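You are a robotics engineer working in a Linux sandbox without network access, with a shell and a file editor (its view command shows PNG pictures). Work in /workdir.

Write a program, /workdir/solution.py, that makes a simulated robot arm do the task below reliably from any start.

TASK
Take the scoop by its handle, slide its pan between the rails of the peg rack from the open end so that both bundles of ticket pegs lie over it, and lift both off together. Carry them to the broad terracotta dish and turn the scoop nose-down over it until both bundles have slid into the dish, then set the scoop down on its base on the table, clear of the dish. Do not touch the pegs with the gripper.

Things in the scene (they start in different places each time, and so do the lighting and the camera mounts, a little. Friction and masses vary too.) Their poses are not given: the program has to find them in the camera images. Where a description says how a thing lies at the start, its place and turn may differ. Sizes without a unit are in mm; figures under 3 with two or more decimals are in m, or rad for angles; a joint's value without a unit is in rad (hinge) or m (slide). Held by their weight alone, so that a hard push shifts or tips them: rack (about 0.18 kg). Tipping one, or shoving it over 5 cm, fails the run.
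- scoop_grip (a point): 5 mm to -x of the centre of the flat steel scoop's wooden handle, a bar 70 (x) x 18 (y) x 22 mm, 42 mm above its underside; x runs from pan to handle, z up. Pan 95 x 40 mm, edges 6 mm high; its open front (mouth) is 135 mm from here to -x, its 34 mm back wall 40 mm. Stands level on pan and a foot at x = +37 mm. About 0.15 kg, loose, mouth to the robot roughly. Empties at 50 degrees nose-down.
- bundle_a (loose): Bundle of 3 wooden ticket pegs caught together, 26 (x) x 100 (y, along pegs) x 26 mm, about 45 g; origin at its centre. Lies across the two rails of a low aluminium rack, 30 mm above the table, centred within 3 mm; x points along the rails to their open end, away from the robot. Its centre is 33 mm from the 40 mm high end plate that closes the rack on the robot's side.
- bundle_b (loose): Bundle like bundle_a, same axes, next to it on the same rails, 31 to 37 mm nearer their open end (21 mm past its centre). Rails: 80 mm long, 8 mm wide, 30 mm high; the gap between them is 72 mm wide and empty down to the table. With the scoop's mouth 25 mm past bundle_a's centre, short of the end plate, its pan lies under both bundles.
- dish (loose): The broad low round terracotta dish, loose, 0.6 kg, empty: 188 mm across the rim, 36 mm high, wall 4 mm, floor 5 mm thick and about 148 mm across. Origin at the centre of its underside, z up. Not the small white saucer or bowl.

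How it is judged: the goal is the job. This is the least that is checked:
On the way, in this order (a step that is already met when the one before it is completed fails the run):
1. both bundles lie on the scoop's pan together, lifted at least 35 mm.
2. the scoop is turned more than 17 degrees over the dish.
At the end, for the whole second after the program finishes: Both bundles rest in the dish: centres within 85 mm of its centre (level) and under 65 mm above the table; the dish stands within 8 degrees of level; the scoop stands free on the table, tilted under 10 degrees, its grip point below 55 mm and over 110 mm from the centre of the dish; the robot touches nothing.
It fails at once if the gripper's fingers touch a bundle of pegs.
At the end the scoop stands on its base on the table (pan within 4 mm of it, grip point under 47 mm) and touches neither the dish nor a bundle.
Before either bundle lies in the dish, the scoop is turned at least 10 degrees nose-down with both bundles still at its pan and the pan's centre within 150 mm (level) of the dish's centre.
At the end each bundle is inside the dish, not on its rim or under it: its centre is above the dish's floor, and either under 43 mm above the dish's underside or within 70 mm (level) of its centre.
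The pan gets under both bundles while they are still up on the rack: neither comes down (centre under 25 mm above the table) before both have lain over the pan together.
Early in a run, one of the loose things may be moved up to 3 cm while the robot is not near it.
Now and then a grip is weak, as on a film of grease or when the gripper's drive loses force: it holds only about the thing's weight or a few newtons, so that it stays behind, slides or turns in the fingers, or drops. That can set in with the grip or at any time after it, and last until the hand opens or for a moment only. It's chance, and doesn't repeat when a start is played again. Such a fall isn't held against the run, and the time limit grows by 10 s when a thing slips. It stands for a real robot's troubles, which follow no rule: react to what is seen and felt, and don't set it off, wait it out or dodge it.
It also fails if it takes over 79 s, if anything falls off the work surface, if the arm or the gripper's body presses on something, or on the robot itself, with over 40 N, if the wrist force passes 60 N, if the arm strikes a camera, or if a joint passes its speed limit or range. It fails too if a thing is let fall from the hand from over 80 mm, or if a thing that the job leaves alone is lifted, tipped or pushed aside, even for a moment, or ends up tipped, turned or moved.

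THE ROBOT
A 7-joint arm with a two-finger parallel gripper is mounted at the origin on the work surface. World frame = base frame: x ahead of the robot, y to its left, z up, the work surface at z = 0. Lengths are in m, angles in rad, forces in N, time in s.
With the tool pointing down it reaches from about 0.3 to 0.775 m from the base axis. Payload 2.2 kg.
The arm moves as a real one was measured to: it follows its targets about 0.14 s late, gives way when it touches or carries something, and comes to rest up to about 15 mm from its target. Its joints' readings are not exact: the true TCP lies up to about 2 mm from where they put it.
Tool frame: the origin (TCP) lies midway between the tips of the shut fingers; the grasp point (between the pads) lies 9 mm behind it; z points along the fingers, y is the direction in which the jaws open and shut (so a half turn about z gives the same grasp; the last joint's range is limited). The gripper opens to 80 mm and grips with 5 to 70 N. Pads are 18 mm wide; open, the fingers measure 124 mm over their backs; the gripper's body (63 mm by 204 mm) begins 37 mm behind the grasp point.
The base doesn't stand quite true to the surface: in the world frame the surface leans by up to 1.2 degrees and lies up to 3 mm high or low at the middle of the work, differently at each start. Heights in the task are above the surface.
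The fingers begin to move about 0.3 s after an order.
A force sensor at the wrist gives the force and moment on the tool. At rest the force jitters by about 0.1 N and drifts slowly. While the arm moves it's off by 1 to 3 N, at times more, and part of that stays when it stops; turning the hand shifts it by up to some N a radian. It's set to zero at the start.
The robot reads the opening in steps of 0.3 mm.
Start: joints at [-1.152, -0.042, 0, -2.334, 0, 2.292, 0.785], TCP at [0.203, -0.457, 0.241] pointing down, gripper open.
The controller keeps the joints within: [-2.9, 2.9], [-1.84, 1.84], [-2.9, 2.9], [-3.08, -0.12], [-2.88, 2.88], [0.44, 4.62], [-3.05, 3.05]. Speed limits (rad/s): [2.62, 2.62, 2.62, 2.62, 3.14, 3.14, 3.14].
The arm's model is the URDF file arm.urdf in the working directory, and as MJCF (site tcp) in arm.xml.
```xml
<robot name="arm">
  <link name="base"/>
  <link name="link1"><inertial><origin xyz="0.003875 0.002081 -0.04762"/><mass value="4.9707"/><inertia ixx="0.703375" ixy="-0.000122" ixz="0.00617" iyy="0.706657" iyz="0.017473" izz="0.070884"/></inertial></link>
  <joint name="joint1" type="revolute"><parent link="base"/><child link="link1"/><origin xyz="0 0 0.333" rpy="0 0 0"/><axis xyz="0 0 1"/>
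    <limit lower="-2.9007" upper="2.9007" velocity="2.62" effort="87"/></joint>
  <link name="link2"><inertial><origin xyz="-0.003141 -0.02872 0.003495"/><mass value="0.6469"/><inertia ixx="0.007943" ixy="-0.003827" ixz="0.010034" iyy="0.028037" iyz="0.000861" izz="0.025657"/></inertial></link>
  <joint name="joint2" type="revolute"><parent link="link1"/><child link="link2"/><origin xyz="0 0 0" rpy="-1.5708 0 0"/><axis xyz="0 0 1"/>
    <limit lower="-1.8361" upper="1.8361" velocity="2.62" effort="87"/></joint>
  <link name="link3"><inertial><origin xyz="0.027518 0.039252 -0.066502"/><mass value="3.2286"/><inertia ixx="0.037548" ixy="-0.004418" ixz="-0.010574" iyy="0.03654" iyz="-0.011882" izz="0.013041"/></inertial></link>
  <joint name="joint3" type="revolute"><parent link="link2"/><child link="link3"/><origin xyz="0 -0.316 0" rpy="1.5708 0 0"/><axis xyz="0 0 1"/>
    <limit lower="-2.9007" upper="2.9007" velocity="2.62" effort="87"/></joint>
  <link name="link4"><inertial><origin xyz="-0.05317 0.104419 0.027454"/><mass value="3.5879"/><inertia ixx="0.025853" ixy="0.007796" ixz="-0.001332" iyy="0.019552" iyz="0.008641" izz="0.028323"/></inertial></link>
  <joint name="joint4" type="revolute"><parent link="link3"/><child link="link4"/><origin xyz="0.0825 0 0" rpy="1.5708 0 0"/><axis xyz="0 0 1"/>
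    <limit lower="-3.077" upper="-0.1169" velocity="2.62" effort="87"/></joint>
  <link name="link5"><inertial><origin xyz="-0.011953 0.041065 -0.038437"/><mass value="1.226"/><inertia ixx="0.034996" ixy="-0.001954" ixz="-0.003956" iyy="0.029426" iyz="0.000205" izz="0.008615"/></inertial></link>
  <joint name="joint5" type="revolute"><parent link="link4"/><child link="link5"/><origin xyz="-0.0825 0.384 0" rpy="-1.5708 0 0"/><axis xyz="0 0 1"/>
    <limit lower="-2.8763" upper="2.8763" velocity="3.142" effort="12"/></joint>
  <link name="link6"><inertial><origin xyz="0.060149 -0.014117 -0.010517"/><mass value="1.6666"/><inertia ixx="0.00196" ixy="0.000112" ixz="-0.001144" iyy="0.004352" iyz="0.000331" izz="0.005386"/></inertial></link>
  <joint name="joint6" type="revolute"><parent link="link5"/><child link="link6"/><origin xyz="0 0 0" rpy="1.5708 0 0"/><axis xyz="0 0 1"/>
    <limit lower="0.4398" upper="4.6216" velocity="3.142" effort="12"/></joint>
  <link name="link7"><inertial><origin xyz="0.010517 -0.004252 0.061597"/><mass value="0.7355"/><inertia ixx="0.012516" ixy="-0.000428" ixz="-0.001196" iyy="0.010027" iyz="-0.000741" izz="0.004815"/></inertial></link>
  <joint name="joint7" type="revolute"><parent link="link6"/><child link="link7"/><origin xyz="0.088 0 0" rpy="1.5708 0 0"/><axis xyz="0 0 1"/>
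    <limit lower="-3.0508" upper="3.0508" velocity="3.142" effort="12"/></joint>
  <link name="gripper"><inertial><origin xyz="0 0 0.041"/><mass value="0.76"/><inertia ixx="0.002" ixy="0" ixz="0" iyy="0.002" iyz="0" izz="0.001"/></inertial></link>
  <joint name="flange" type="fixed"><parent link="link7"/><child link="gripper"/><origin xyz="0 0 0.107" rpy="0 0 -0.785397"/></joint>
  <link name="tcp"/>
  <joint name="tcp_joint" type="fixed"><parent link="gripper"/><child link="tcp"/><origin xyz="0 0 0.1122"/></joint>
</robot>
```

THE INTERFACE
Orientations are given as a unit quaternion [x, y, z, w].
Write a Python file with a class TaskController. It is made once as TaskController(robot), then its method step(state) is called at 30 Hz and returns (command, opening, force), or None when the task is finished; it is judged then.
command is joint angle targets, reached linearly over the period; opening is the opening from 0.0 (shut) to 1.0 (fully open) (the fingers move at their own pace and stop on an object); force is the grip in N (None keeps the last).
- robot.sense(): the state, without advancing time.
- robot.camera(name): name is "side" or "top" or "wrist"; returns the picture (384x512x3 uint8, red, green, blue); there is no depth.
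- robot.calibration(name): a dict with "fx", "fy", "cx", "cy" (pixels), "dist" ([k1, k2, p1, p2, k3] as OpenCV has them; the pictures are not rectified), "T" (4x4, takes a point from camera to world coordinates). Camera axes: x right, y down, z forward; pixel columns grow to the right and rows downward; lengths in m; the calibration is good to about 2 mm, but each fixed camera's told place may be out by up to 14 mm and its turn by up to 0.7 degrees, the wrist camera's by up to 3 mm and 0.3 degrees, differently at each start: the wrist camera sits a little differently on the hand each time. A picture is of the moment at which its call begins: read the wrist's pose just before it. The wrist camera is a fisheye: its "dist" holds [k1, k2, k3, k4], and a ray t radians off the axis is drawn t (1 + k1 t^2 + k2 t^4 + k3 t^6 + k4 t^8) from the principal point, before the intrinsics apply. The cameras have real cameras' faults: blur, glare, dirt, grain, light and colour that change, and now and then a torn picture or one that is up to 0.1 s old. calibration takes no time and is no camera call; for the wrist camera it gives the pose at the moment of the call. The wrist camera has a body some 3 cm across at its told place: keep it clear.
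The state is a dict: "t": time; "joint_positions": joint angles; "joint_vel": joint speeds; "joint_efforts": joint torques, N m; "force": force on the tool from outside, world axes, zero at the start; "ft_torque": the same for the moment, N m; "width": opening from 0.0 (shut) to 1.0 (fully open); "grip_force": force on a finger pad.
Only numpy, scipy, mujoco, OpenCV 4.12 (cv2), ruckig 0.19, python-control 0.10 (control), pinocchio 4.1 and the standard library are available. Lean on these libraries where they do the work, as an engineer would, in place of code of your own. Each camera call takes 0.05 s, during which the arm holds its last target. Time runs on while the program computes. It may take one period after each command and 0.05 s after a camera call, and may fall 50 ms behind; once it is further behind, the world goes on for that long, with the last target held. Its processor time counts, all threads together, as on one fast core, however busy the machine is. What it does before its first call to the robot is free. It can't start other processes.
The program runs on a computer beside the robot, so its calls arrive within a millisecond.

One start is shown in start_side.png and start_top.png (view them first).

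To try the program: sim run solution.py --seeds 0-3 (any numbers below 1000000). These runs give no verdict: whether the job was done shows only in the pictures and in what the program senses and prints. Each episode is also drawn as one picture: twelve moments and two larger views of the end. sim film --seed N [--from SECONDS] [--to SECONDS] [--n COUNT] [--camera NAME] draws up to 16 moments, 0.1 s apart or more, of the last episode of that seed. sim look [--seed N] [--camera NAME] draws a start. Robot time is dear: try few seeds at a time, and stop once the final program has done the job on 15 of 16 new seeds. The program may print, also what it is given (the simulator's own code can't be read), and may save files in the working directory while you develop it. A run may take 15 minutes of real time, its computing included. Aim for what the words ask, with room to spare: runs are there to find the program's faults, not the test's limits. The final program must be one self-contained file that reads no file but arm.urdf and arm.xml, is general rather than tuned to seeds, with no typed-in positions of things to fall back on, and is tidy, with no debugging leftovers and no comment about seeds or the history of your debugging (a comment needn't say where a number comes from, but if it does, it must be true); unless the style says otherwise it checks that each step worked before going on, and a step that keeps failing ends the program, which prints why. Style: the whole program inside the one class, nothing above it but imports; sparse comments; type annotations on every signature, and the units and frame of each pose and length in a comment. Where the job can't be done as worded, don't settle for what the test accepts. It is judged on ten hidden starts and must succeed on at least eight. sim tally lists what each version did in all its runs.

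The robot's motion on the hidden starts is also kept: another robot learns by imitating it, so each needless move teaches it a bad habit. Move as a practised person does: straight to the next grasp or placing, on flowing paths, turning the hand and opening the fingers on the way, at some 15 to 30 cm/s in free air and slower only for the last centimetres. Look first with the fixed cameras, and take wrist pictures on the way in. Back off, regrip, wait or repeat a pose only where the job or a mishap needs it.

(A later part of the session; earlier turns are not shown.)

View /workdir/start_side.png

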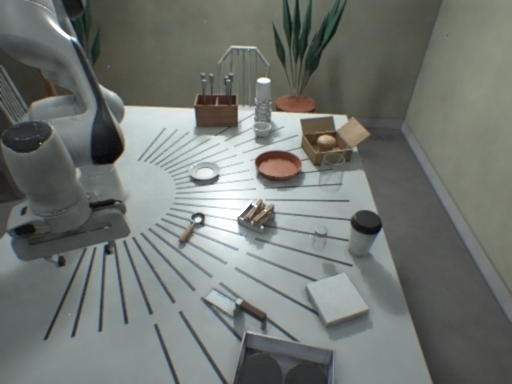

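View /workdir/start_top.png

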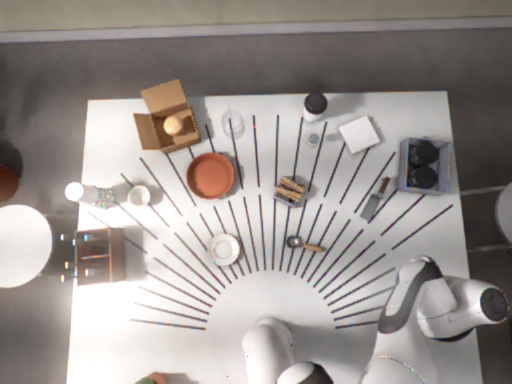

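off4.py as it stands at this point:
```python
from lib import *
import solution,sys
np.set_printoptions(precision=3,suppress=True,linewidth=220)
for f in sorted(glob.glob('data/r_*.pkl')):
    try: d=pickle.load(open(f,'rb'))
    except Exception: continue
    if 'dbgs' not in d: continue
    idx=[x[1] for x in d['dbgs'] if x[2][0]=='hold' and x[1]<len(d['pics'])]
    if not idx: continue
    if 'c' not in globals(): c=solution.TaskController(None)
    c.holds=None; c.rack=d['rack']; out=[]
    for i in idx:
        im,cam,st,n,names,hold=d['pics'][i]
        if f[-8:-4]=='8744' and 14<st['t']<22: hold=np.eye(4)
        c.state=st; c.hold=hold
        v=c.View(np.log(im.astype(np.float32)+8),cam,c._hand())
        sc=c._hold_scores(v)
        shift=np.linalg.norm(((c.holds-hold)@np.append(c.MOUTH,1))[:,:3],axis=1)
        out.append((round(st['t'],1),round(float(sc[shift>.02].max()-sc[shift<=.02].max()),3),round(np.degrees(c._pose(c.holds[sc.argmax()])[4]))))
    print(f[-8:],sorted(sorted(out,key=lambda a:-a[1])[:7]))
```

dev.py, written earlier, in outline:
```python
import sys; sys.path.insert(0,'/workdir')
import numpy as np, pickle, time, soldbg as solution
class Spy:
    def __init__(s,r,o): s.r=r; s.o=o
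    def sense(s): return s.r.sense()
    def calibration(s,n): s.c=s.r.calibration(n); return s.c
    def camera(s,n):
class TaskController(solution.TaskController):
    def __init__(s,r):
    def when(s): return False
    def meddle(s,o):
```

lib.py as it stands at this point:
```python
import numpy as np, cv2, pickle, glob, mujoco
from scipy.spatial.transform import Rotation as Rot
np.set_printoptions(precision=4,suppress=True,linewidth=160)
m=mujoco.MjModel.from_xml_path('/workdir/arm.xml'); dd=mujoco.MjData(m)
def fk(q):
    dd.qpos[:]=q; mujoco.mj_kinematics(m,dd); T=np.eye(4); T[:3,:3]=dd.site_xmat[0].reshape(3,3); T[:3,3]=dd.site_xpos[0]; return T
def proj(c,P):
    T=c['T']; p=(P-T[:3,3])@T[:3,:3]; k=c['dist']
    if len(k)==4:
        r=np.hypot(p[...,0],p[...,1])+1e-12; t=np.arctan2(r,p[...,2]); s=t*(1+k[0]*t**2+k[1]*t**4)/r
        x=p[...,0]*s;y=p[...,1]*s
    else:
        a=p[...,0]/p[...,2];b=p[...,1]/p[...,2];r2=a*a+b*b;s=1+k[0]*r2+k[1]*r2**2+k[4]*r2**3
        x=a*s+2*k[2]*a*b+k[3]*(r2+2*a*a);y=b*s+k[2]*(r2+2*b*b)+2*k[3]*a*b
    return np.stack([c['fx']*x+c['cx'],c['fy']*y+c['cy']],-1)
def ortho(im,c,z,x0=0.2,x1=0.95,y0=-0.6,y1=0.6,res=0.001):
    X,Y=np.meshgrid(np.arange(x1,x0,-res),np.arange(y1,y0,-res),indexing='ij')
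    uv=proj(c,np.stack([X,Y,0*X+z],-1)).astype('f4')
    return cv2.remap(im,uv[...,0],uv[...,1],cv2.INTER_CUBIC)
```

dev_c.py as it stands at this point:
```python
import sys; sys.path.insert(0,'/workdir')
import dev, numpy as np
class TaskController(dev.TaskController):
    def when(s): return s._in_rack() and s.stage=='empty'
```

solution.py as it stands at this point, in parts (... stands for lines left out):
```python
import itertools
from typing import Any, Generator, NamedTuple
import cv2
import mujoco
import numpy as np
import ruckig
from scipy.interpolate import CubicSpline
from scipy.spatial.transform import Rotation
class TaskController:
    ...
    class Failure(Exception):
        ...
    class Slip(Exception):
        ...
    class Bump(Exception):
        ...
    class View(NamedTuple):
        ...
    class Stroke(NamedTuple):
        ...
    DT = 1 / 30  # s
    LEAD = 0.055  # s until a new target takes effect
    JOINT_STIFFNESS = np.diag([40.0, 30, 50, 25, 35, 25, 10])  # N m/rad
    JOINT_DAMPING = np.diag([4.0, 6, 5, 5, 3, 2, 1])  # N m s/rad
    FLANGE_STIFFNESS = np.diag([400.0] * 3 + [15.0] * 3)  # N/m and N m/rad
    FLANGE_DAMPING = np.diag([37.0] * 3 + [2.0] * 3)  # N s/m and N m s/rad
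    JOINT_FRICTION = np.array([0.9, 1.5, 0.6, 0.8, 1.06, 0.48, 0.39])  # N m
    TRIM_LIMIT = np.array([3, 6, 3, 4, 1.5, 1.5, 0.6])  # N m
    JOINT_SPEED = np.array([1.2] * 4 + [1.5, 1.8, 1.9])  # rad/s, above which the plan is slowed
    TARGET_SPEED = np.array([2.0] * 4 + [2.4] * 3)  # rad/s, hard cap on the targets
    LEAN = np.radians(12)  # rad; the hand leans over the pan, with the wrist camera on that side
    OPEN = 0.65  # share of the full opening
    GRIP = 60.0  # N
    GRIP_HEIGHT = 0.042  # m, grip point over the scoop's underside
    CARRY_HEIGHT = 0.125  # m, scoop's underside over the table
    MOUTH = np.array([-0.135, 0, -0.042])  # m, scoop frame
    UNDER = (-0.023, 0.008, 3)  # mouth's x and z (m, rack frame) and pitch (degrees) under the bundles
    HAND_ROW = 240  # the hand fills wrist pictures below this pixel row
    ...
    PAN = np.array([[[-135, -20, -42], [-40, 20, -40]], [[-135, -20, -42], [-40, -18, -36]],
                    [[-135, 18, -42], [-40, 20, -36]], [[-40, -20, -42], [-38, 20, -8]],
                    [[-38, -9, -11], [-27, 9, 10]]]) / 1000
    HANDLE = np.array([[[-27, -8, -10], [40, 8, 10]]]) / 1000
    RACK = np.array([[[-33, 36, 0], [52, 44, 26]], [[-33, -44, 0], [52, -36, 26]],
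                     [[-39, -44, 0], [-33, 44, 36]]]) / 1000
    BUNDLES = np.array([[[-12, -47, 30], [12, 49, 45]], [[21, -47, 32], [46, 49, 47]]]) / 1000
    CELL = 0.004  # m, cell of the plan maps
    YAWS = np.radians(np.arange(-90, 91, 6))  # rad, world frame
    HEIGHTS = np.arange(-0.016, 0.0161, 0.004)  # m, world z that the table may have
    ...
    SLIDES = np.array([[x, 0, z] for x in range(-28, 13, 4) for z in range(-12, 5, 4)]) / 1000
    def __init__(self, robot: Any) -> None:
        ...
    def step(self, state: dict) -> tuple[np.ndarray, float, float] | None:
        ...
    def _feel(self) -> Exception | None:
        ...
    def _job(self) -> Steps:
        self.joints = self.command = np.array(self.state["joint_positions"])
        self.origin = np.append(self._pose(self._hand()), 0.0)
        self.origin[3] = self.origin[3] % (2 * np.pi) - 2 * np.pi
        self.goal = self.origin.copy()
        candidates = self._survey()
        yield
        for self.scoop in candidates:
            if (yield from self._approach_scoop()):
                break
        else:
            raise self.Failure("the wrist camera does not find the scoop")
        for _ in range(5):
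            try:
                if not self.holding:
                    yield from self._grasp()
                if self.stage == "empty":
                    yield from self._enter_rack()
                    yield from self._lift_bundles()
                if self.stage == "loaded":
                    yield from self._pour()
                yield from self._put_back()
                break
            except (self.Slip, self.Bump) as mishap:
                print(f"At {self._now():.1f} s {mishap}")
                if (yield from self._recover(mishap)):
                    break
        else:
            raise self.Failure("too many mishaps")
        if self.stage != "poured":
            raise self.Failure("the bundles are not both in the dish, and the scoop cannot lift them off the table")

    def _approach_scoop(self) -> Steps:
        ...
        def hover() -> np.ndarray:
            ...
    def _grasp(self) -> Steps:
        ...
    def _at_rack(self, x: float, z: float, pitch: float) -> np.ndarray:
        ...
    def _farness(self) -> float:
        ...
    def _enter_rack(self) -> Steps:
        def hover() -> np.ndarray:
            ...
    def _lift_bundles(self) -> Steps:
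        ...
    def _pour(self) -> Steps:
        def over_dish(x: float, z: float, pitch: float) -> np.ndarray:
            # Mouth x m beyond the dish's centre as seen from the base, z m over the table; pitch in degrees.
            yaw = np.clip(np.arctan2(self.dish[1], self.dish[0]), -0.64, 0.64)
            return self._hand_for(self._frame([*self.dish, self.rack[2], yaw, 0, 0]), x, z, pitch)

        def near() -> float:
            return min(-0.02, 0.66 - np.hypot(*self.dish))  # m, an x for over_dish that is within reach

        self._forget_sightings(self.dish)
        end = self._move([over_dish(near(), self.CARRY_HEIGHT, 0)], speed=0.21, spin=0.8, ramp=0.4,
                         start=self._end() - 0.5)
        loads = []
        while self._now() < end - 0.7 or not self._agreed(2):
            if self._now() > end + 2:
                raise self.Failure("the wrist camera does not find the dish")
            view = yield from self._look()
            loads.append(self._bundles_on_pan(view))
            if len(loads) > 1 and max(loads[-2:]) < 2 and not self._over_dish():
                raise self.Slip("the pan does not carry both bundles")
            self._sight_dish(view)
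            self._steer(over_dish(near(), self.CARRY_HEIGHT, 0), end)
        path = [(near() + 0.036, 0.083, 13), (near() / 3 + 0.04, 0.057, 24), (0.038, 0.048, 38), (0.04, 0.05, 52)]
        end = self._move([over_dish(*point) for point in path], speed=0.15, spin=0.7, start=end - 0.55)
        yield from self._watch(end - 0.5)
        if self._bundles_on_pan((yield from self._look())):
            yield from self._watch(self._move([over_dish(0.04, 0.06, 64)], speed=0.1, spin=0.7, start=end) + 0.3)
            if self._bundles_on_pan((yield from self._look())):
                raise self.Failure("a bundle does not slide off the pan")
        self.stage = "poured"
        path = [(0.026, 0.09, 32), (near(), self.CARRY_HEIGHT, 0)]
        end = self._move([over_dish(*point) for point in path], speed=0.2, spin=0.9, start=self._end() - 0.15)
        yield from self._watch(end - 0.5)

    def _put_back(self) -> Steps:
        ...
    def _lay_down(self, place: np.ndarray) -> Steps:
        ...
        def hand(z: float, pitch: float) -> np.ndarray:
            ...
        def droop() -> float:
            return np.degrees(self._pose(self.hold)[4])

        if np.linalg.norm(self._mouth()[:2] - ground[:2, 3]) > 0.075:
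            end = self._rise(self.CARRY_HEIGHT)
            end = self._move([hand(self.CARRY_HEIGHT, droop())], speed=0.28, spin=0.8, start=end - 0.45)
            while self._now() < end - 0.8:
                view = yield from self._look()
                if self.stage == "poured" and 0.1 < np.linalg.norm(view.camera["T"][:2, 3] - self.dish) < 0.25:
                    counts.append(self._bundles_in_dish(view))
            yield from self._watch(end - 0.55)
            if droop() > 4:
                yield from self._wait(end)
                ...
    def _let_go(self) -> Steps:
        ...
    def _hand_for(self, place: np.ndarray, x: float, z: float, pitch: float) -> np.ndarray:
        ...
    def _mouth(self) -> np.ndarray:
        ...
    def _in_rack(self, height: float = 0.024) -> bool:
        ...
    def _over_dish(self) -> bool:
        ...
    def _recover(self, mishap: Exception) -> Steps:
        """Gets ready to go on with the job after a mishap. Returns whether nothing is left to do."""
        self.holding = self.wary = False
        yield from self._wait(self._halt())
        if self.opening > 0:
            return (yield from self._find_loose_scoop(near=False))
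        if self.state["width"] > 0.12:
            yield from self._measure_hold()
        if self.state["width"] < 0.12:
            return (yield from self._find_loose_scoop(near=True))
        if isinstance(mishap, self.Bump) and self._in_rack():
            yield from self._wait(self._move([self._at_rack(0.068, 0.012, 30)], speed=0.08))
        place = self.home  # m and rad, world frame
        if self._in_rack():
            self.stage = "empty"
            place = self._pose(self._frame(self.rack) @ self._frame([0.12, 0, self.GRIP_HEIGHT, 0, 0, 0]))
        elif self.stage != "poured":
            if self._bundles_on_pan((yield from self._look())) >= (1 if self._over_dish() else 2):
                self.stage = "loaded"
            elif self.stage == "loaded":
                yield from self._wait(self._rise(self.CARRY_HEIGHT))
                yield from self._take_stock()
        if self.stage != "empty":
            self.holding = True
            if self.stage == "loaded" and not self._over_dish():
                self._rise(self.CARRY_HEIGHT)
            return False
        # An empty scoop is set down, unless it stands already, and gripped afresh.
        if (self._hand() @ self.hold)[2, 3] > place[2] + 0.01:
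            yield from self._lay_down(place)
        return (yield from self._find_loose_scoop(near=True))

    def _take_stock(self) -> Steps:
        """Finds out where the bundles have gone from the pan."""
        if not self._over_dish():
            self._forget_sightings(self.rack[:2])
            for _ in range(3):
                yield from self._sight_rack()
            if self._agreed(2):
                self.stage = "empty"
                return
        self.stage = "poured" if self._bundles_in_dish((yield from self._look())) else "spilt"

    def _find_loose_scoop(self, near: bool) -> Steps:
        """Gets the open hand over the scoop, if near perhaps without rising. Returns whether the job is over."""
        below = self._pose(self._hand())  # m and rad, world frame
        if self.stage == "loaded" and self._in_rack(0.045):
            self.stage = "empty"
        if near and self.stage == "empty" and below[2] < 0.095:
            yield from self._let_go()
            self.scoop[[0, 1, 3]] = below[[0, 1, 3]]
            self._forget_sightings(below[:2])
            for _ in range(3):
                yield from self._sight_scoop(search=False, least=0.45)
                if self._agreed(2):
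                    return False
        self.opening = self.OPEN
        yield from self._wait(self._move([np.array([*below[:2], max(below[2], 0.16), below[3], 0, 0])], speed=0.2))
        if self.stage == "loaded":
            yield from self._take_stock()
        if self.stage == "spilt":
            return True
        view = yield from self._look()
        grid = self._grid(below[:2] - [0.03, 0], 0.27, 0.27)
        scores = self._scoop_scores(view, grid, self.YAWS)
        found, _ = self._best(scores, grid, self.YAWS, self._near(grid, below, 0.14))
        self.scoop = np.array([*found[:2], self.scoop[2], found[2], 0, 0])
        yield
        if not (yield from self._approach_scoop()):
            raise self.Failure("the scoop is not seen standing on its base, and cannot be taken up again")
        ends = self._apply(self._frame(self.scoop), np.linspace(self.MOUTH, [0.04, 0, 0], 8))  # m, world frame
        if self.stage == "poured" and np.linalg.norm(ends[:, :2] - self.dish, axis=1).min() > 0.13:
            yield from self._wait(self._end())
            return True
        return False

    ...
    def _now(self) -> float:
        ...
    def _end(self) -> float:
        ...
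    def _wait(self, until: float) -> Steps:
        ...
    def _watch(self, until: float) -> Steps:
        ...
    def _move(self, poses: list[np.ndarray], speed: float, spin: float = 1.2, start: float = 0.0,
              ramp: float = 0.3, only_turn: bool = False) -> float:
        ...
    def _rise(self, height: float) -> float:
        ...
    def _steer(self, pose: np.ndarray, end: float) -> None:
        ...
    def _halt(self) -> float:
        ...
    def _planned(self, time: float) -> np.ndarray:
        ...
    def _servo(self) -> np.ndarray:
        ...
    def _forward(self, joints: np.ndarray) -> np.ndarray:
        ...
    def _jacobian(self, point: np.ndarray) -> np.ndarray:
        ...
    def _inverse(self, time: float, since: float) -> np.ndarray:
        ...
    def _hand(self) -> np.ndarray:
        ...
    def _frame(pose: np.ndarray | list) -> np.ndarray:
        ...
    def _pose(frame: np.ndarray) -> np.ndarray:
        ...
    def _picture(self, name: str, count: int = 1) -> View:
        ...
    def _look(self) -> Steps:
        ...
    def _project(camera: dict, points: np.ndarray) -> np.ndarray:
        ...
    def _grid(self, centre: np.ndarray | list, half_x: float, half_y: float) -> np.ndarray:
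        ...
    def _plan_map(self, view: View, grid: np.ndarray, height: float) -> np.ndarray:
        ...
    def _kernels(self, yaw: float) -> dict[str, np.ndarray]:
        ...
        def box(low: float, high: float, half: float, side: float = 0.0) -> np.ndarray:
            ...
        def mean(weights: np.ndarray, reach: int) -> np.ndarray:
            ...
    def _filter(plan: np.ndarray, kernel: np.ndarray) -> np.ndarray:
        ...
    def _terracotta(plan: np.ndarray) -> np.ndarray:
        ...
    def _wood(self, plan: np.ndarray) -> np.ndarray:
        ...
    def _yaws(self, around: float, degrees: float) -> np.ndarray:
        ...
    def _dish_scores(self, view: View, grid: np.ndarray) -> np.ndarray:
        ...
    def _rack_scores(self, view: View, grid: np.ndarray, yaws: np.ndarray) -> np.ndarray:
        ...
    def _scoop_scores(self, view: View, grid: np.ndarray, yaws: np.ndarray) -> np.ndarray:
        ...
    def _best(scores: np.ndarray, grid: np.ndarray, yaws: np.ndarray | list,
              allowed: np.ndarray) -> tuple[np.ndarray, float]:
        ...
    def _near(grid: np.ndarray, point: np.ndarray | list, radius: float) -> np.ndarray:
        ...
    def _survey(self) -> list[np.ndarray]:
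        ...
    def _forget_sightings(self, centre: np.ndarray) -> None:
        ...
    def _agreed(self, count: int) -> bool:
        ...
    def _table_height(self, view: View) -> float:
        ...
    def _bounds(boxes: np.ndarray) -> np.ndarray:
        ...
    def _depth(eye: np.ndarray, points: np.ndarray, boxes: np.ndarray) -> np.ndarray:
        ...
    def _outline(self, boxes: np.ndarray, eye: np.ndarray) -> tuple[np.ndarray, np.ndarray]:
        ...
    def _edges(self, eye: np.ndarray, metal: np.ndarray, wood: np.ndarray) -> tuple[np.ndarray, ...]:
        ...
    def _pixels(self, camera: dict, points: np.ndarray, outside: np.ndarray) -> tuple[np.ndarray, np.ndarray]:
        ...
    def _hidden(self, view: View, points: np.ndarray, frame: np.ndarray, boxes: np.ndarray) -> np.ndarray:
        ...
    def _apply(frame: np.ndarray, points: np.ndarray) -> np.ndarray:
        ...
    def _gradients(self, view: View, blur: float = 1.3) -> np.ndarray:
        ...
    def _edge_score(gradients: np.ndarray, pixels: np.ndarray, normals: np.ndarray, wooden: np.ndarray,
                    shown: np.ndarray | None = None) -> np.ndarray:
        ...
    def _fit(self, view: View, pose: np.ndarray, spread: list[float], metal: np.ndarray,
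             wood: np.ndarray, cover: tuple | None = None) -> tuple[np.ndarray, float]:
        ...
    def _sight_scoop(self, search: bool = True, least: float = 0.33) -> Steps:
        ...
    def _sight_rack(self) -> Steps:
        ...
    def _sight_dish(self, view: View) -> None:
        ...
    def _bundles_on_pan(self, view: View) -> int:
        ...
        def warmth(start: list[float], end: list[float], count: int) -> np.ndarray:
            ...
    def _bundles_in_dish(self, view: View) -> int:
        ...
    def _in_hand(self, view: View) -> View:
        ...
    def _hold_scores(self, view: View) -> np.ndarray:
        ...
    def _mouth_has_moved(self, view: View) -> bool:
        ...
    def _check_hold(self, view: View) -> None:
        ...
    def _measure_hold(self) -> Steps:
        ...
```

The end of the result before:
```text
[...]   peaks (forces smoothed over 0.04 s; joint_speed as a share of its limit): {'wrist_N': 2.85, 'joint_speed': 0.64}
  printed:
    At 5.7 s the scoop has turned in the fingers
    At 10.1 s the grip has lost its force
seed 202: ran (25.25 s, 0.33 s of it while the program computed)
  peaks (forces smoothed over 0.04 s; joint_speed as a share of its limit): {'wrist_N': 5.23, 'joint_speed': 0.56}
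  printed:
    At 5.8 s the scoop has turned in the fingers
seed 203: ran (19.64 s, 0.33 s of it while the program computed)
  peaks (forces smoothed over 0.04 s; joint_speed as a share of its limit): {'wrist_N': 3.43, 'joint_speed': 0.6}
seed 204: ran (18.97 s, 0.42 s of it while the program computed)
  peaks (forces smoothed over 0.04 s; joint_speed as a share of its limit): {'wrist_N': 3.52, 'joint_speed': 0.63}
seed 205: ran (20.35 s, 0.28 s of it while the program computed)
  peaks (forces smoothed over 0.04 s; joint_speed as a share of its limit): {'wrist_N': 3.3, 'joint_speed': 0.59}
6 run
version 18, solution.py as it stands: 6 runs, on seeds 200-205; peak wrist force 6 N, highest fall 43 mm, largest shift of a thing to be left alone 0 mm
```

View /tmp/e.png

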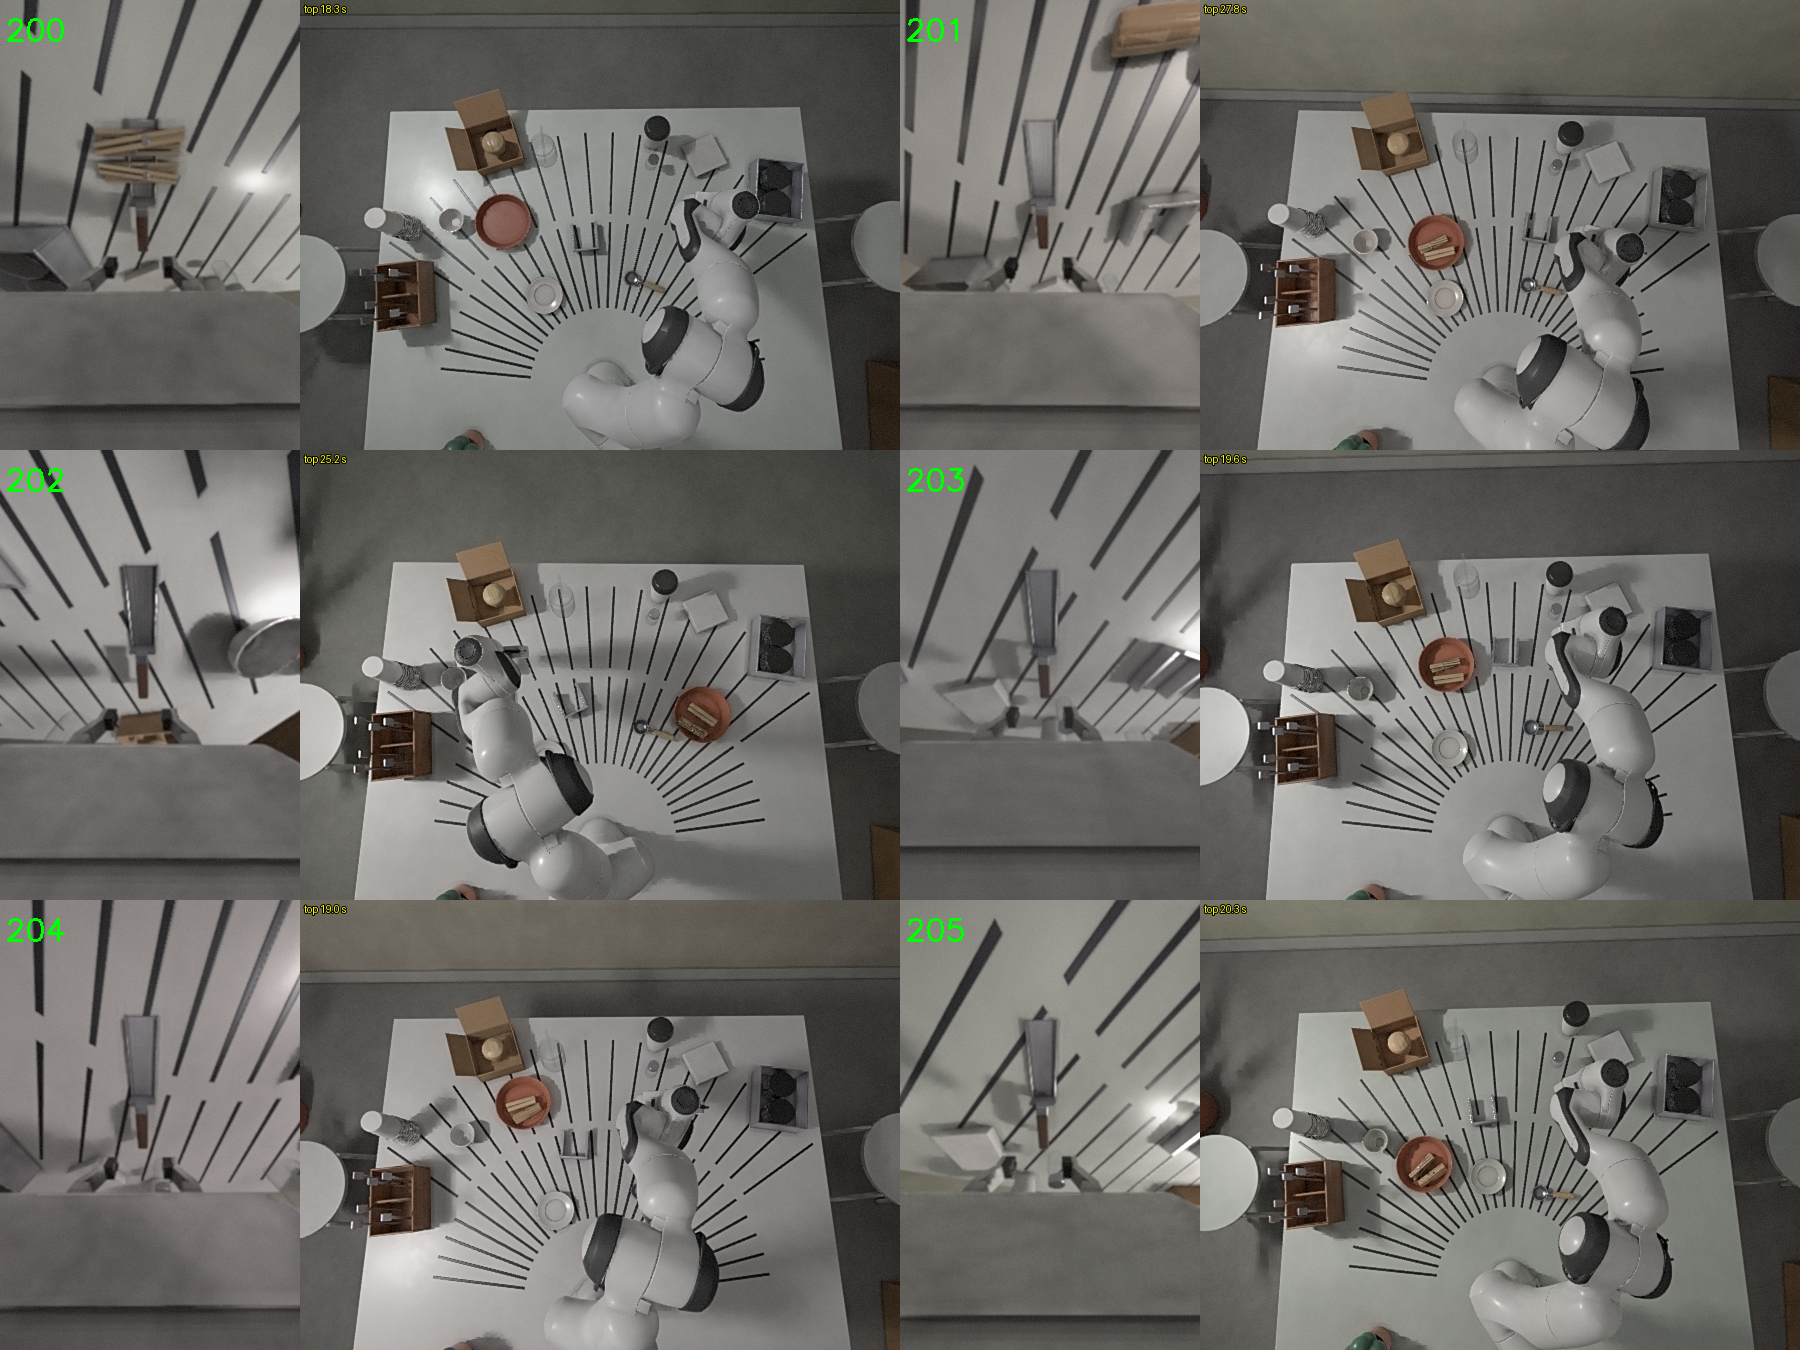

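```bash
cd /workdir && sim run dev.py --seeds 200-200 | tee /tmp/o.txt; n=$(grep -o 'saved [0-9]*' /tmp/o.txt | tail -c 5); echo $n; python show.py $n 8.5 14 1 | awk '$1>8.5 && $2!="hold"'
```

View /tmp/a.png

```text
seed 200: ran (18.22 s, 0.34 s of it while the program computed)
  peaks (forces smoothed over 0.04 s; joint_speed as a share of its limit): {'wrist_N': 11.94, 'joint_speed': 0.64}
  printed:
    At 10.9 s the pan does not carry both bundles
    saved 1799227525676748694 poured  [ 0.5434 -0.3484  0.042  -0.1986  0.      0.    ] [0.4699 0.0575 0.     0.05   0.     0.    ] [0.534 0.332] [ 0.0037  0.      0.0107  0.     -0.019   0.    ]
seed 200 drawn, picture: /workdir/pics/film_65_200.png
1 run
8694
9.56 dish [0.534 0.328 0.   ] 0.8604
9.56 pan 0.056
9.81 dish [0.534 0.328 0.   ] 0.861
9.81 pan 0.056
10.06 dish [0.534 0.332 0.   ] 0.8176
10.06 pan 0.054
10.31 dish [0.534 0.332 0.   ] 0.7865
10.31 pan 0.052
10.56 dish [0.534 0.332 0.   ] 0.583
10.56 pan 0.028
10.81 pan 0.01
11.69 pan 0.0
11.94 indish 0.0151
12.69 indish 0.0041
12.94 indish 0.0015
16.06 scoop [ 0.5453 -0.3475 -0.201 ] 1.0 [ 0.5427 -0.3484  0.042  -0.2061  0.      0.    ] 0.3207
16.31 scoop [ 0.5453 -0.3475 -0.201 ] 1.0 [ 0.5428 -0.3477  0.042  -0.198   0.      0.    ] 0.3885
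16.56 scoop [ 0.5428 -0.3477 -0.198 ] 1.0 [ 0.5434 -0.3484  0.042  -0.2015  0.      0.    ] 0.4967
16.81 scoop [ 0.5431 -0.348  -0.1998] 1.0 [ 0.5437 -0.3484  0.042  -0.1986  0.      0.    ] 0.4943
```

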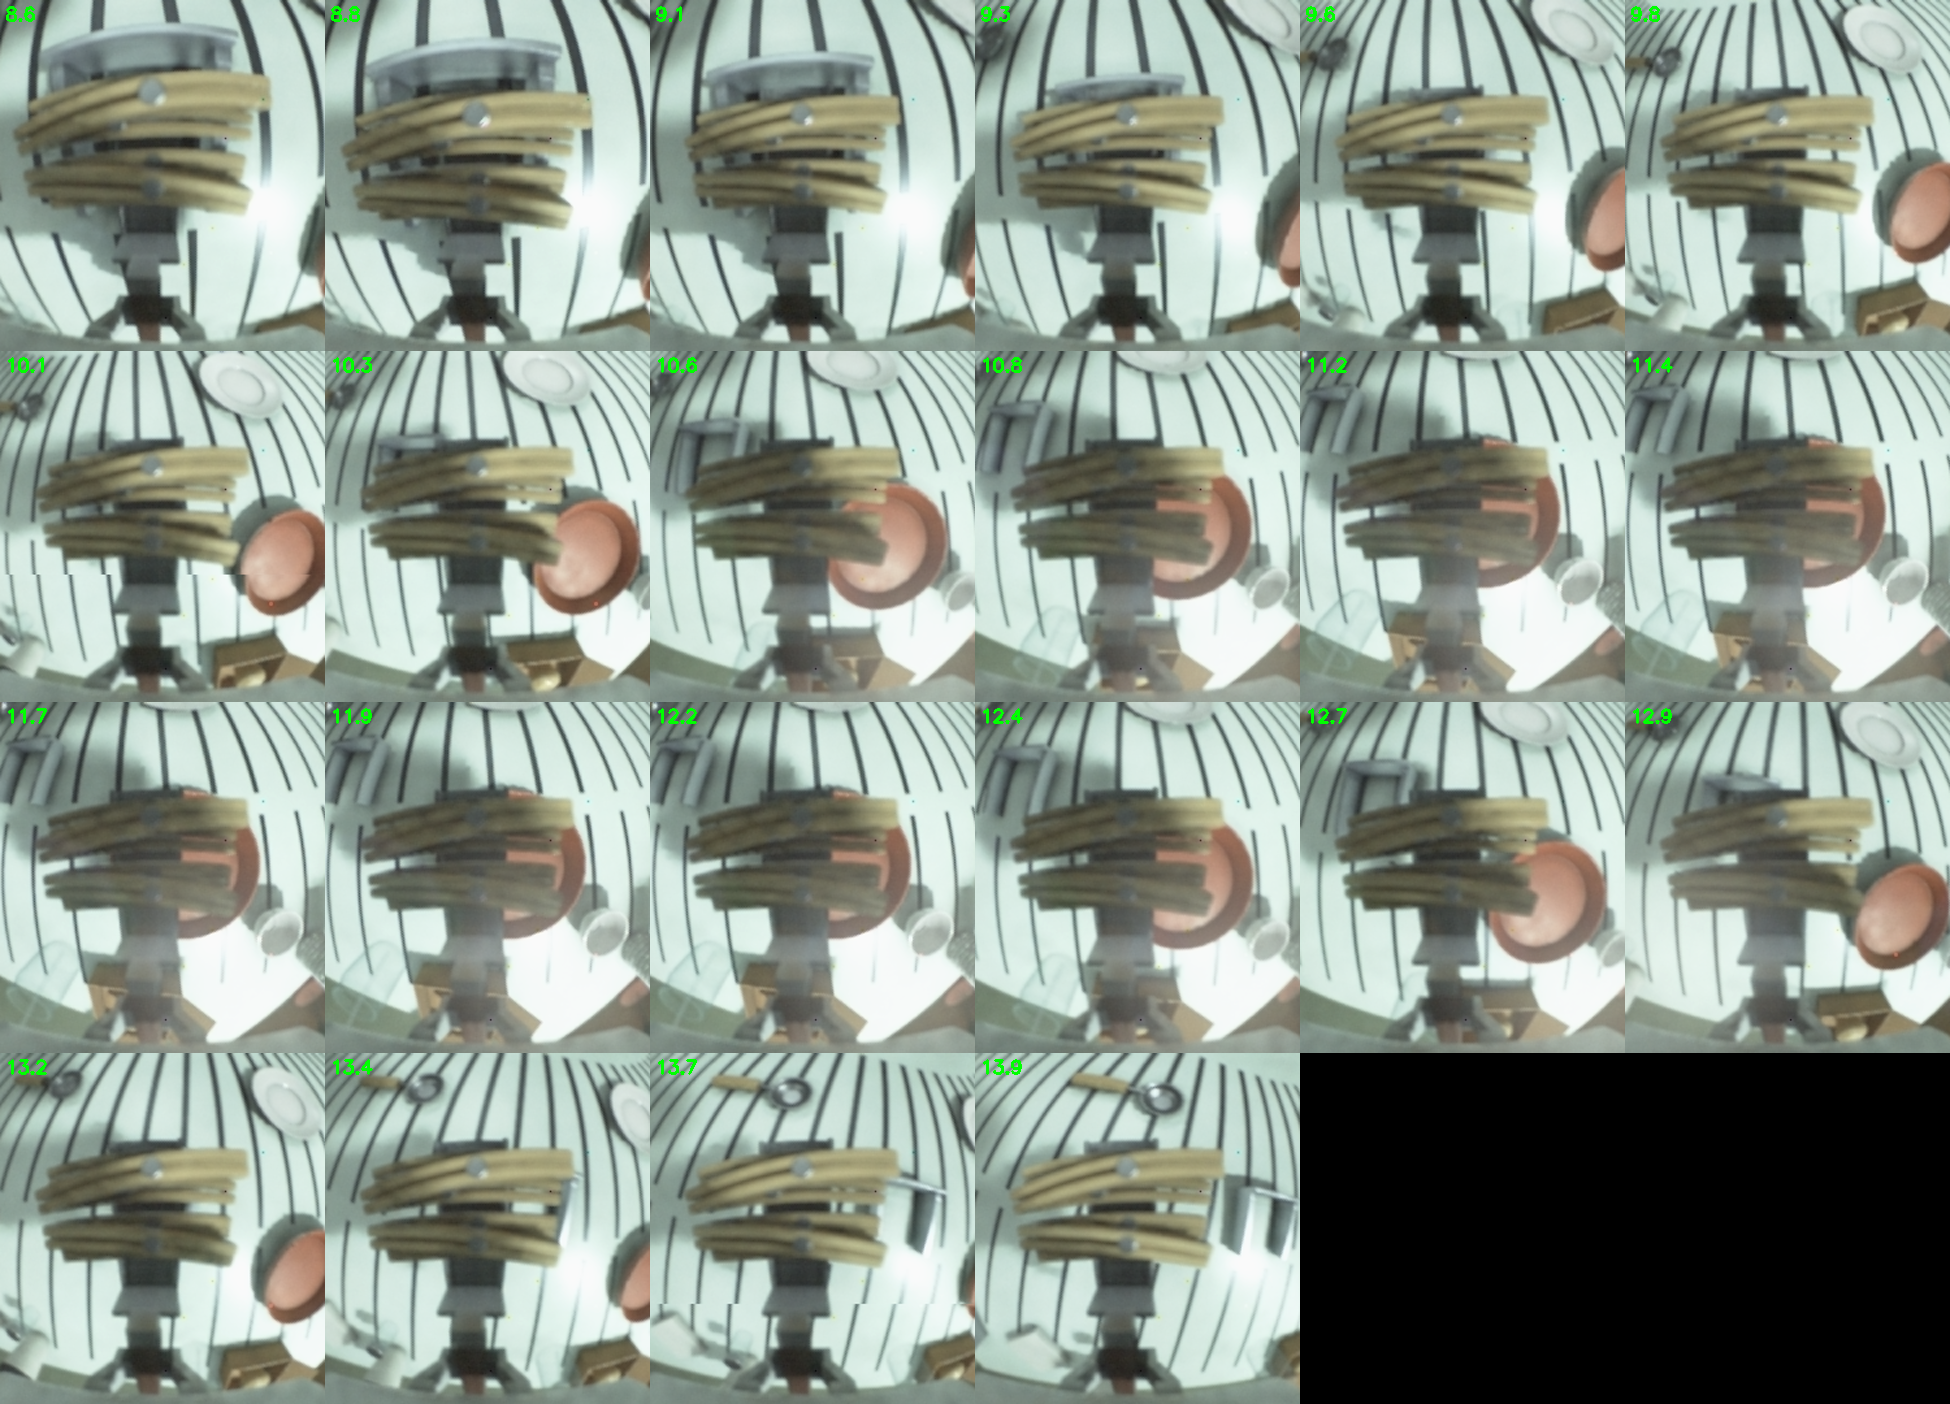

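```bash
cd /workdir && python - <<'E'
for f in ('solution.py','soldbg.py'):
    s=open(f).read()
    def rep(a,b):
        global s
        assert s.count(a)==1,a
        s=s.replace(a,b)
    rep('''        self._forget_sightings(self.dish)
        end = self._move([over_dish(near(), self.CARRY_HEIGHT, 0)], speed=0.21, spin=0.8, ramp=0.4,
                         start=self._end() - 0.5)
        loads = []
''','''        def carry() -> float:
            self._forget_sightings(self.dish)
            return self._move([over_dish(near(), self.CARRY_HEIGHT, 0)], speed=0.21, spin=0.8, ramp=0.4,
                              start=self._end() - 0.5)

        end, loads = carry(), []
''')
    rep('''            if len(loads) > 1 and max(loads[-2:]) < 2 and not self._over_dish():
                raise self.Slip("the pan does not carry both bundles")
''','''            if len(loads) == 3 and max(loads) < 2:
                # Glare can hide the pegs' colour, so the rack has the last word.
                yield from self._wait(self._halt())
                if (yield from self._rack_is_loaded()):
                    self.stage = "empty"
                    raise self.Slip("the bundles have stayed on the rack")
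                end = carry()
''')
    rep('''            if self._bundles_on_pan((yield from self._look())):
                raise self.Failure("a bundle does not slide off the pan")
''','')
    rep('''            elif self.stage == "loaded":
''','''            elif self.stage == "loaded" and self._pose(self.hold)[4] > 0.25:
''')
    rep('''        if not self._over_dish():
            self._forget_sightings(self.rack[:2])
            for _ in range(3):
                yield from self._sight_rack()
            if self._agreed(2):
                self.stage = "empty"
                return
        self.stage = "poured" if self._bundles_in_dish((yield from self._look())) else "spilt"
''','''        if (yield from self._rack_is_loaded()):
            self.stage = "empty"
        else:
            self.stage = "poured" if self._bundles_in_dish((yield from self._look())) else "spilt"

    def _rack_is_loaded(self) -> Steps:
        self._forget_sightings(self.rack[:2])
        for _ in range(0 if self._over_dish() else 3):
            yield from self._sight_rack()
        return self._agreed(2)
''')
    rep("the bundles are not both in the dish, and the scoop cannot lift them off the table","the bundles are not both seen in the dish, and the scoop cannot gather up spilt ones")
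    open(f,'w').write(s)
E
OMP_NUM_THREADS=1 python off4.py | tail -3
cat > dev_k.py <<'E'
import sys; sys.path.insert(0,'/workdir')
import dev
class TaskController(dev.TaskController):
    def _bundles_on_pan(s,v): return 0
E
sim run dev_k.py --seeds 200-200 | tee /tmp/o.txt; n=$(grep -o 'saved [0-9]*' /tmp/o.txt | tail -c 5); python show.py $n 8.5 17 1 | awk '$1>9 && $1<18 && $2!="hold"'; awk 'length>120' solution.py
```

```text
9895.pkl [(18.8, 0.002, -9), (19.0, 0.036, -9), (28.7, 0.02, -9), (33.3, 0.044, 12), (34.0, 0.02, 18), (34.3, 0.086, 12), (34.5, 0.083, 6)]
3520.pkl [(7.6, 0.026, -9), (8.3, 0.005, 6), (10.3, 0.004, 12), (12.1, 0.039, 12), (13.1, 0.082, 12), (13.3, 0.101, 12), (16.9, 0.006, 0)]
8694.pkl [(13.4, 0.017, 6), (13.7, 0.015, 6), (13.9, 0.01, 6), (14.2, 0.021, 6), (14.4, 0.009, 6), (14.7, 0.028, 9), (15.4, 0.011, 6)]
seed 200: ran (30.32 s, 0.42 s of it while the program computed)
  peaks (forces smoothed over 0.04 s; joint_speed as a share of its limit): {'wrist_N': 4.44, 'joint_speed': 0.64}
  printed:
    At 10.9 s the bundles have stayed on the rack
    Stopped at 29.0 s: the wrist camera does not find the loaded rack
    saved 1799227623566599147 empty  [ 0.544  -0.3472  0.0423 -0.2021  0.      0.    ] [ 0.4625  0.0576 -0.0002  0.3098  0.      0.    ] [0.534 0.328] [-0.0006 -0.      0.0001  0.     -0.0005  0.    ]
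seed 200 drawn, picture: /workdir/pics/film_66_200.png
1 run
9.44 dish [0.534 0.328 0.   ] 0.8643
9.69 dish [0.534 0.328 0.   ] 0.858
10.44 rack [0.4567 0.0617 0.2094] 0.2722 [0.4625 0.0575 0.     0.3087 0.     0.    ] 0.3037
10.66 rack [0.4625 0.0575 0.3087] 1.0 [ 0.4625  0.0576 -0.0002  0.3109  0.      0.    ] 0.3008
10.91 rack [0.4625 0.0576 0.3098] 1.0 [0.4632 0.0571 0.     0.2964 0.     0.    ] 0.2983
12.03 indish 0.0023
12.28 indish 0.0001
15.34 scoop [ 0.546  -0.3481 -0.2042] 1.0 [ 0.5455 -0.3475  0.0422 -0.1979  0.      0.    ] 0.4331
15.59 scoop [ 0.546  -0.3481 -0.2042] 1.0 [ 0.5456 -0.3473  0.0422 -0.1869  0.      0.    ] 0.448
15.84 scoop [ 0.546  -0.3481 -0.2042] 1.0 [ 0.5455 -0.3476  0.0422 -0.2005  0.      0.    ] 0.4342
17.46 scoop [ 0.5488 -0.3478 -0.2094] 1.0587 [ 0.5471 -0.3485  0.042  -0.2022  0.      0.    ] 0.4842
17.71 scoop [ 0.5479 -0.3485 -0.2094] 1.0583 [ 0.5472 -0.3488  0.0418 -0.1998  0.      0.    ] 0.4795
17.96 scoop [ 0.5479 -0.3487 -0.2094] 1.0825 [ 0.5466 -0.3488  0.042  -0.2059  0.      0.    ] 0.494
```

```bash
cd /workdir && cat > off6.py <<'E'
from lib import *
import solution
c=solution.TaskController(None); R={}
for f in sorted(glob.glob('data/r_*.pkl')):
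    try: d=pickle.load(open(f,'rb'))
    except Exception: continue
    if 'dbgs' not in d or f[-8:-4] in ('8744','9147','3809'): continue
    rack=d['rack']; stuck=f[-8:-4] in('2626','8602','5005')
    for p in d['pics']:
        if len(p)<6 or p[3]!='wrist': continue
        im,cam,st,n,names,hold=p
        k='rack(before)' if '_sight_rack' in names and '_enter_rack' in names else 'stock' if '_take_stock' in names else 'carry' if '_pour' in names and '_watch' not in names else None
        if k is None or cam['T'][2,3]<.15 or (k=='carry' and stuck): continue
        v=c.View(np.log(im.astype(np.float32)+8),cam,None)
        grid,yaws=c._grid(rack[:2],.14,.15),c._yaws(rack[3],13)
        sc=c._best(c._rack_scores(v,grid,yaws),grid,yaws,c._near(grid,rack,.03))[1]
        dist=np.linalg.norm(cam['T'][:2,3]-rack[:2])
        R.setdefault((k,round(dist//.05*.05,2)),[]).append(round(float(sc),2))
for k in sorted(R): print(k,len(R[k]),np.percentile(R[k],[0,10,50,90,100]).round(2))
E
python off6.py
```

```text
('carry', np.float64(0.0)) 48 [-0.06  0.01  0.08  0.2   0.34]
('carry', np.float64(0.05)) 22 [0.1  0.13 0.25 0.36 0.39]
('carry', np.float64(0.1)) 20 [-0.07 -0.01  0.16  0.34  0.36]
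('carry', np.float64(0.15)) 18 [-0.01 -0.01  0.01  0.14  0.16]
('carry', np.float64(0.2)) 19 [-0.01  0.    0.    0.01  0.02]
('carry', np.float64(0.25)) 13 [0.   0.   0.   0.01 0.02]
('carry', np.float64(0.3)) 7 [-0.01 -0.    0.    0.01  0.02]
('carry', np.float64(0.35)) 5 [0.   0.   0.   0.01 0.01]
('carry', np.float64(0.4)) 3 [0. 0. 0. 0. 0.]
('carry', np.float64(0.45)) 1 [0. 0. 0. 0. 0.]
('rack(before)', np.float64(0.0)) 1 [0.23 0.23 0.23 0.23 0.23]
('rack(before)', np.float64(0.05)) 72 [0.09 0.24 0.44 0.57 0.61]
('rack(before)', np.float64(0.1)) 21 [0.3  0.33 0.5  0.56 0.62]
('rack(before)', np.float64(0.15)) 22 [0.24 0.38 0.46 0.57 0.61]
('rack(before)', np.float64(0.2)) 20 [0.22 0.33 0.41 0.58 0.6 ]
('rack(before)', np.float64(0.25)) 16 [0.22 0.24 0.39 0.56 0.59]
('rack(before)', np.float64(0.3)) 15 [0.23 0.29 0.39 0.5  0.54]
('rack(before)', np.float64(0.35)) 9 [0.26 0.26 0.31 0.44 0.46]
('rack(before)', np.float64(0.4)) 6 [0.28 0.3  0.34 0.41 0.42]
('stock', np.float64(0.0)) 6 [0.47 0.48 0.54 0.61 0.61]
('stock', np.float64(0.2)) 1 [-0. -0. -0. -0. -0.]
('stock', np.float64(0.25)) 6 [0. 0. 0. 0. 0.]
```

```bash
cd /workdir && python - <<'E'
for f in ('solution.py','soldbg.py'):
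    s=open(f).read()
    def rep(a,b):
        global s
        assert s.count(a)==1,a
        s=s.replace(a,b)
    rep('''        def carry() -> float:
            self._forget_sightings(self.dish)
            return self._move([over_dish(near(), self.CARRY_HEIGHT, 0)], speed=0.21, spin=0.8, ramp=0.4,
                              start=self._end() - 0.5)

        end, loads = carry(), []
''','''        self._forget_sightings(self.dish)
        end = self._move([over_dish(near(), self.CARRY_HEIGHT, 0)], speed=0.21, spin=0.8, ramp=0.4,
                         start=self._end() - 0.5)
        loads = []
''')
    rep('''            if len(loads) == 3 and max(loads) < 2:
                # Glare can hide the pegs' colour, so the rack has the last word.
                yield from self._wait(self._halt())
                if (yield from self._rack_is_loaded()):
                    self.stage = "empty"
                    raise self.Slip("the bundles have stayed on the rack")
                end = carry()
''','')
    rep('''        path = [(near() + 0.036, 0.083, 13)''','''        if max(loads) < 2:
            # Glare can hide the colour of the pegs on the pan, so the rack has the last word.
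            yield from self._wait(end)
            if self._rack_is_loaded((yield from self._look())):
                self.stage = "empty"
                raise self.Slip("the bundles have stayed on the rack")
        path = [(near() + 0.036, 0.083, 13)''')
    i=s.index("        if (yield from self._rack_is_loaded()):"); j=s.index("    def _find_loose_scoop")
    s=s[:i]+'''        view = yield from self._look()
        if self._rack_is_loaded(view):
            self.stage = "empty"
        else:
            self.stage = "poured" if self._bundles_in_dish(view) else "spilt"

'''+s[j:]
    rep('''    def _bundles_on_pan(''','''    def _rack_is_loaded(self, view: View) -> bool:
        grid, yaws = self._grid(self.rack[:2], 0.14, 0.15), self._yaws(self.rack[3], 13)
        return self._best(self._rack_scores(view, grid, yaws), grid, yaws, self._near(grid, self.rack, 0.03))[1] > 0.2

    def _bundles_on_pan(''')
    open(f,'w').write(s)
E
awk 'length>120' solution.py; sed -n 252,298p solution.py; sim run dev_k.py --seeds 200-200;  sim run dev_c.py --seeds 5-5
```

```text

    def _lift_bundles(self) -> Steps:
        end = self._move([self._at_rack(-0.022, 0.028, -1), self._at_rack(-0.020, 0.05, -3)], speed=0.09)
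        yield from self._watch(end - 0.55)
        self.stage = "loaded"
        end = self._move([self._at_rack(-0.028, self.CARRY_HEIGHT + 0.005, -2)], speed=0.18, start=end - 0.45)
        yield from self._watch(end - 0.6)

    def _pour(self) -> Steps:
        def over_dish(x: float, z: float, pitch: float) -> np.ndarray:
            # Mouth x m beyond the dish's centre as seen from the base, z m over the table; pitch in degrees.
            yaw = np.clip(np.arctan2(self.dish[1], self.dish[0]), -0.64, 0.64)
            return self._hand_for(self._frame([*self.dish, self.rack[2], yaw, 0, 0]), x, z, pitch)

        def near() -> float:
            return min(-0.02, 0.66 - np.hypot(*self.dish))  # m, an x for over_dish that is within reach

        self._forget_sightings(self.dish)
        end = self._move([over_dish(near(), self.CARRY_HEIGHT, 0)], speed=0.21, spin=0.8, ramp=0.4,
                         start=self._end() - 0.5)
        loads = []
        while self._now() < end - 0.7 or not self._agreed(2):
            if self._now() > end + 2:
                raise self.Failure("the wrist camera does not find the dish")
            view = yield from self._look()
            loads.append(self._bundles_on_pan(view))
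            self._sight_dish(view)
            self._steer(over_dish(near(), self.CARRY_HEIGHT, 0), end)
        if max(loads) < 2:
            # Glare can hide the colour of the pegs on the pan, so the rack has the last word.
            yield from self._wait(end)
            if self._rack_is_loaded((yield from self._look())):
                self.stage = "empty"
                raise self.Slip("the bundles have stayed on the rack")
        path = [(near() + 0.036, 0.083, 13), (near() / 3 + 0.04, 0.057, 24), (0.038, 0.048, 38), (0.04, 0.05, 52)]
        end = self._move([over_dish(*point) for point in path], speed=0.15, spin=0.7, start=end - 0.55)
        yield from self._watch(end - 0.5)
        if self._bundles_on_pan((yield from self._look())):
            yield from self._watch(self._move([over_dish(0.04, 0.06, 64)], speed=0.1, spin=0.7, start=end) + 0.3)
        self.stage = "poured"
        path = [(0.026, 0.09, 32), (near(), self.CARRY_HEIGHT, 0)]
        end = self._move([over_dish(*point) for point in path], speed=0.2, spin=0.9, start=self._end() - 0.15)
        yield from self._watch(end - 0.5)

    def _put_back(self) -> Steps:
        counts = yield from self._lay_down(self.home)
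        if counts and max(counts) < 2:
seed 200: ran (20.75 s, 0.25 s of it while the program computed)
  peaks (forces smoothed over 0.04 s; joint_speed as a share of its limit): {'wrist_N': 3.44, 'joint_speed': 0.64}
  printed:
    saved 1799227692765594959 poured  [ 0.5448 -0.3469  0.042  -0.1706  0.      0.    ] [ 0.4696  0.0574 -0.0002  0.0519  0.      0.    ] [0.534 0.332] [ 0.     -0.      0.0003  0.     -0.0004  0.    ]
seed 200 drawn, picture: /workdir/pics/film_67_200.png
1 run
seed 5: ran (33.39 s, 0.29 s of it while the program computed)
  peaks (forces smoothed over 0.04 s; joint_speed as a share of its limit): {'wrist_N': 3.3, 'joint_speed': 0.63}
  printed:
    weak from 8.6083
    At 10.4 s the scoop has turned in the fingers
    saved 1799227753740489611 poured soft [0.5823 0.2002 0.0408 0.0416 0.     0.    ] [ 0.5414 -0.0895 -0.0004 -0.2839  0.      0.    ] [ 0.566 -0.282] [ 0.0001 -0.      0.0013  0.     -0.001   0.    ]
seed 5 drawn, picture: /workdir/pics/film_68_5.png
1 run
```

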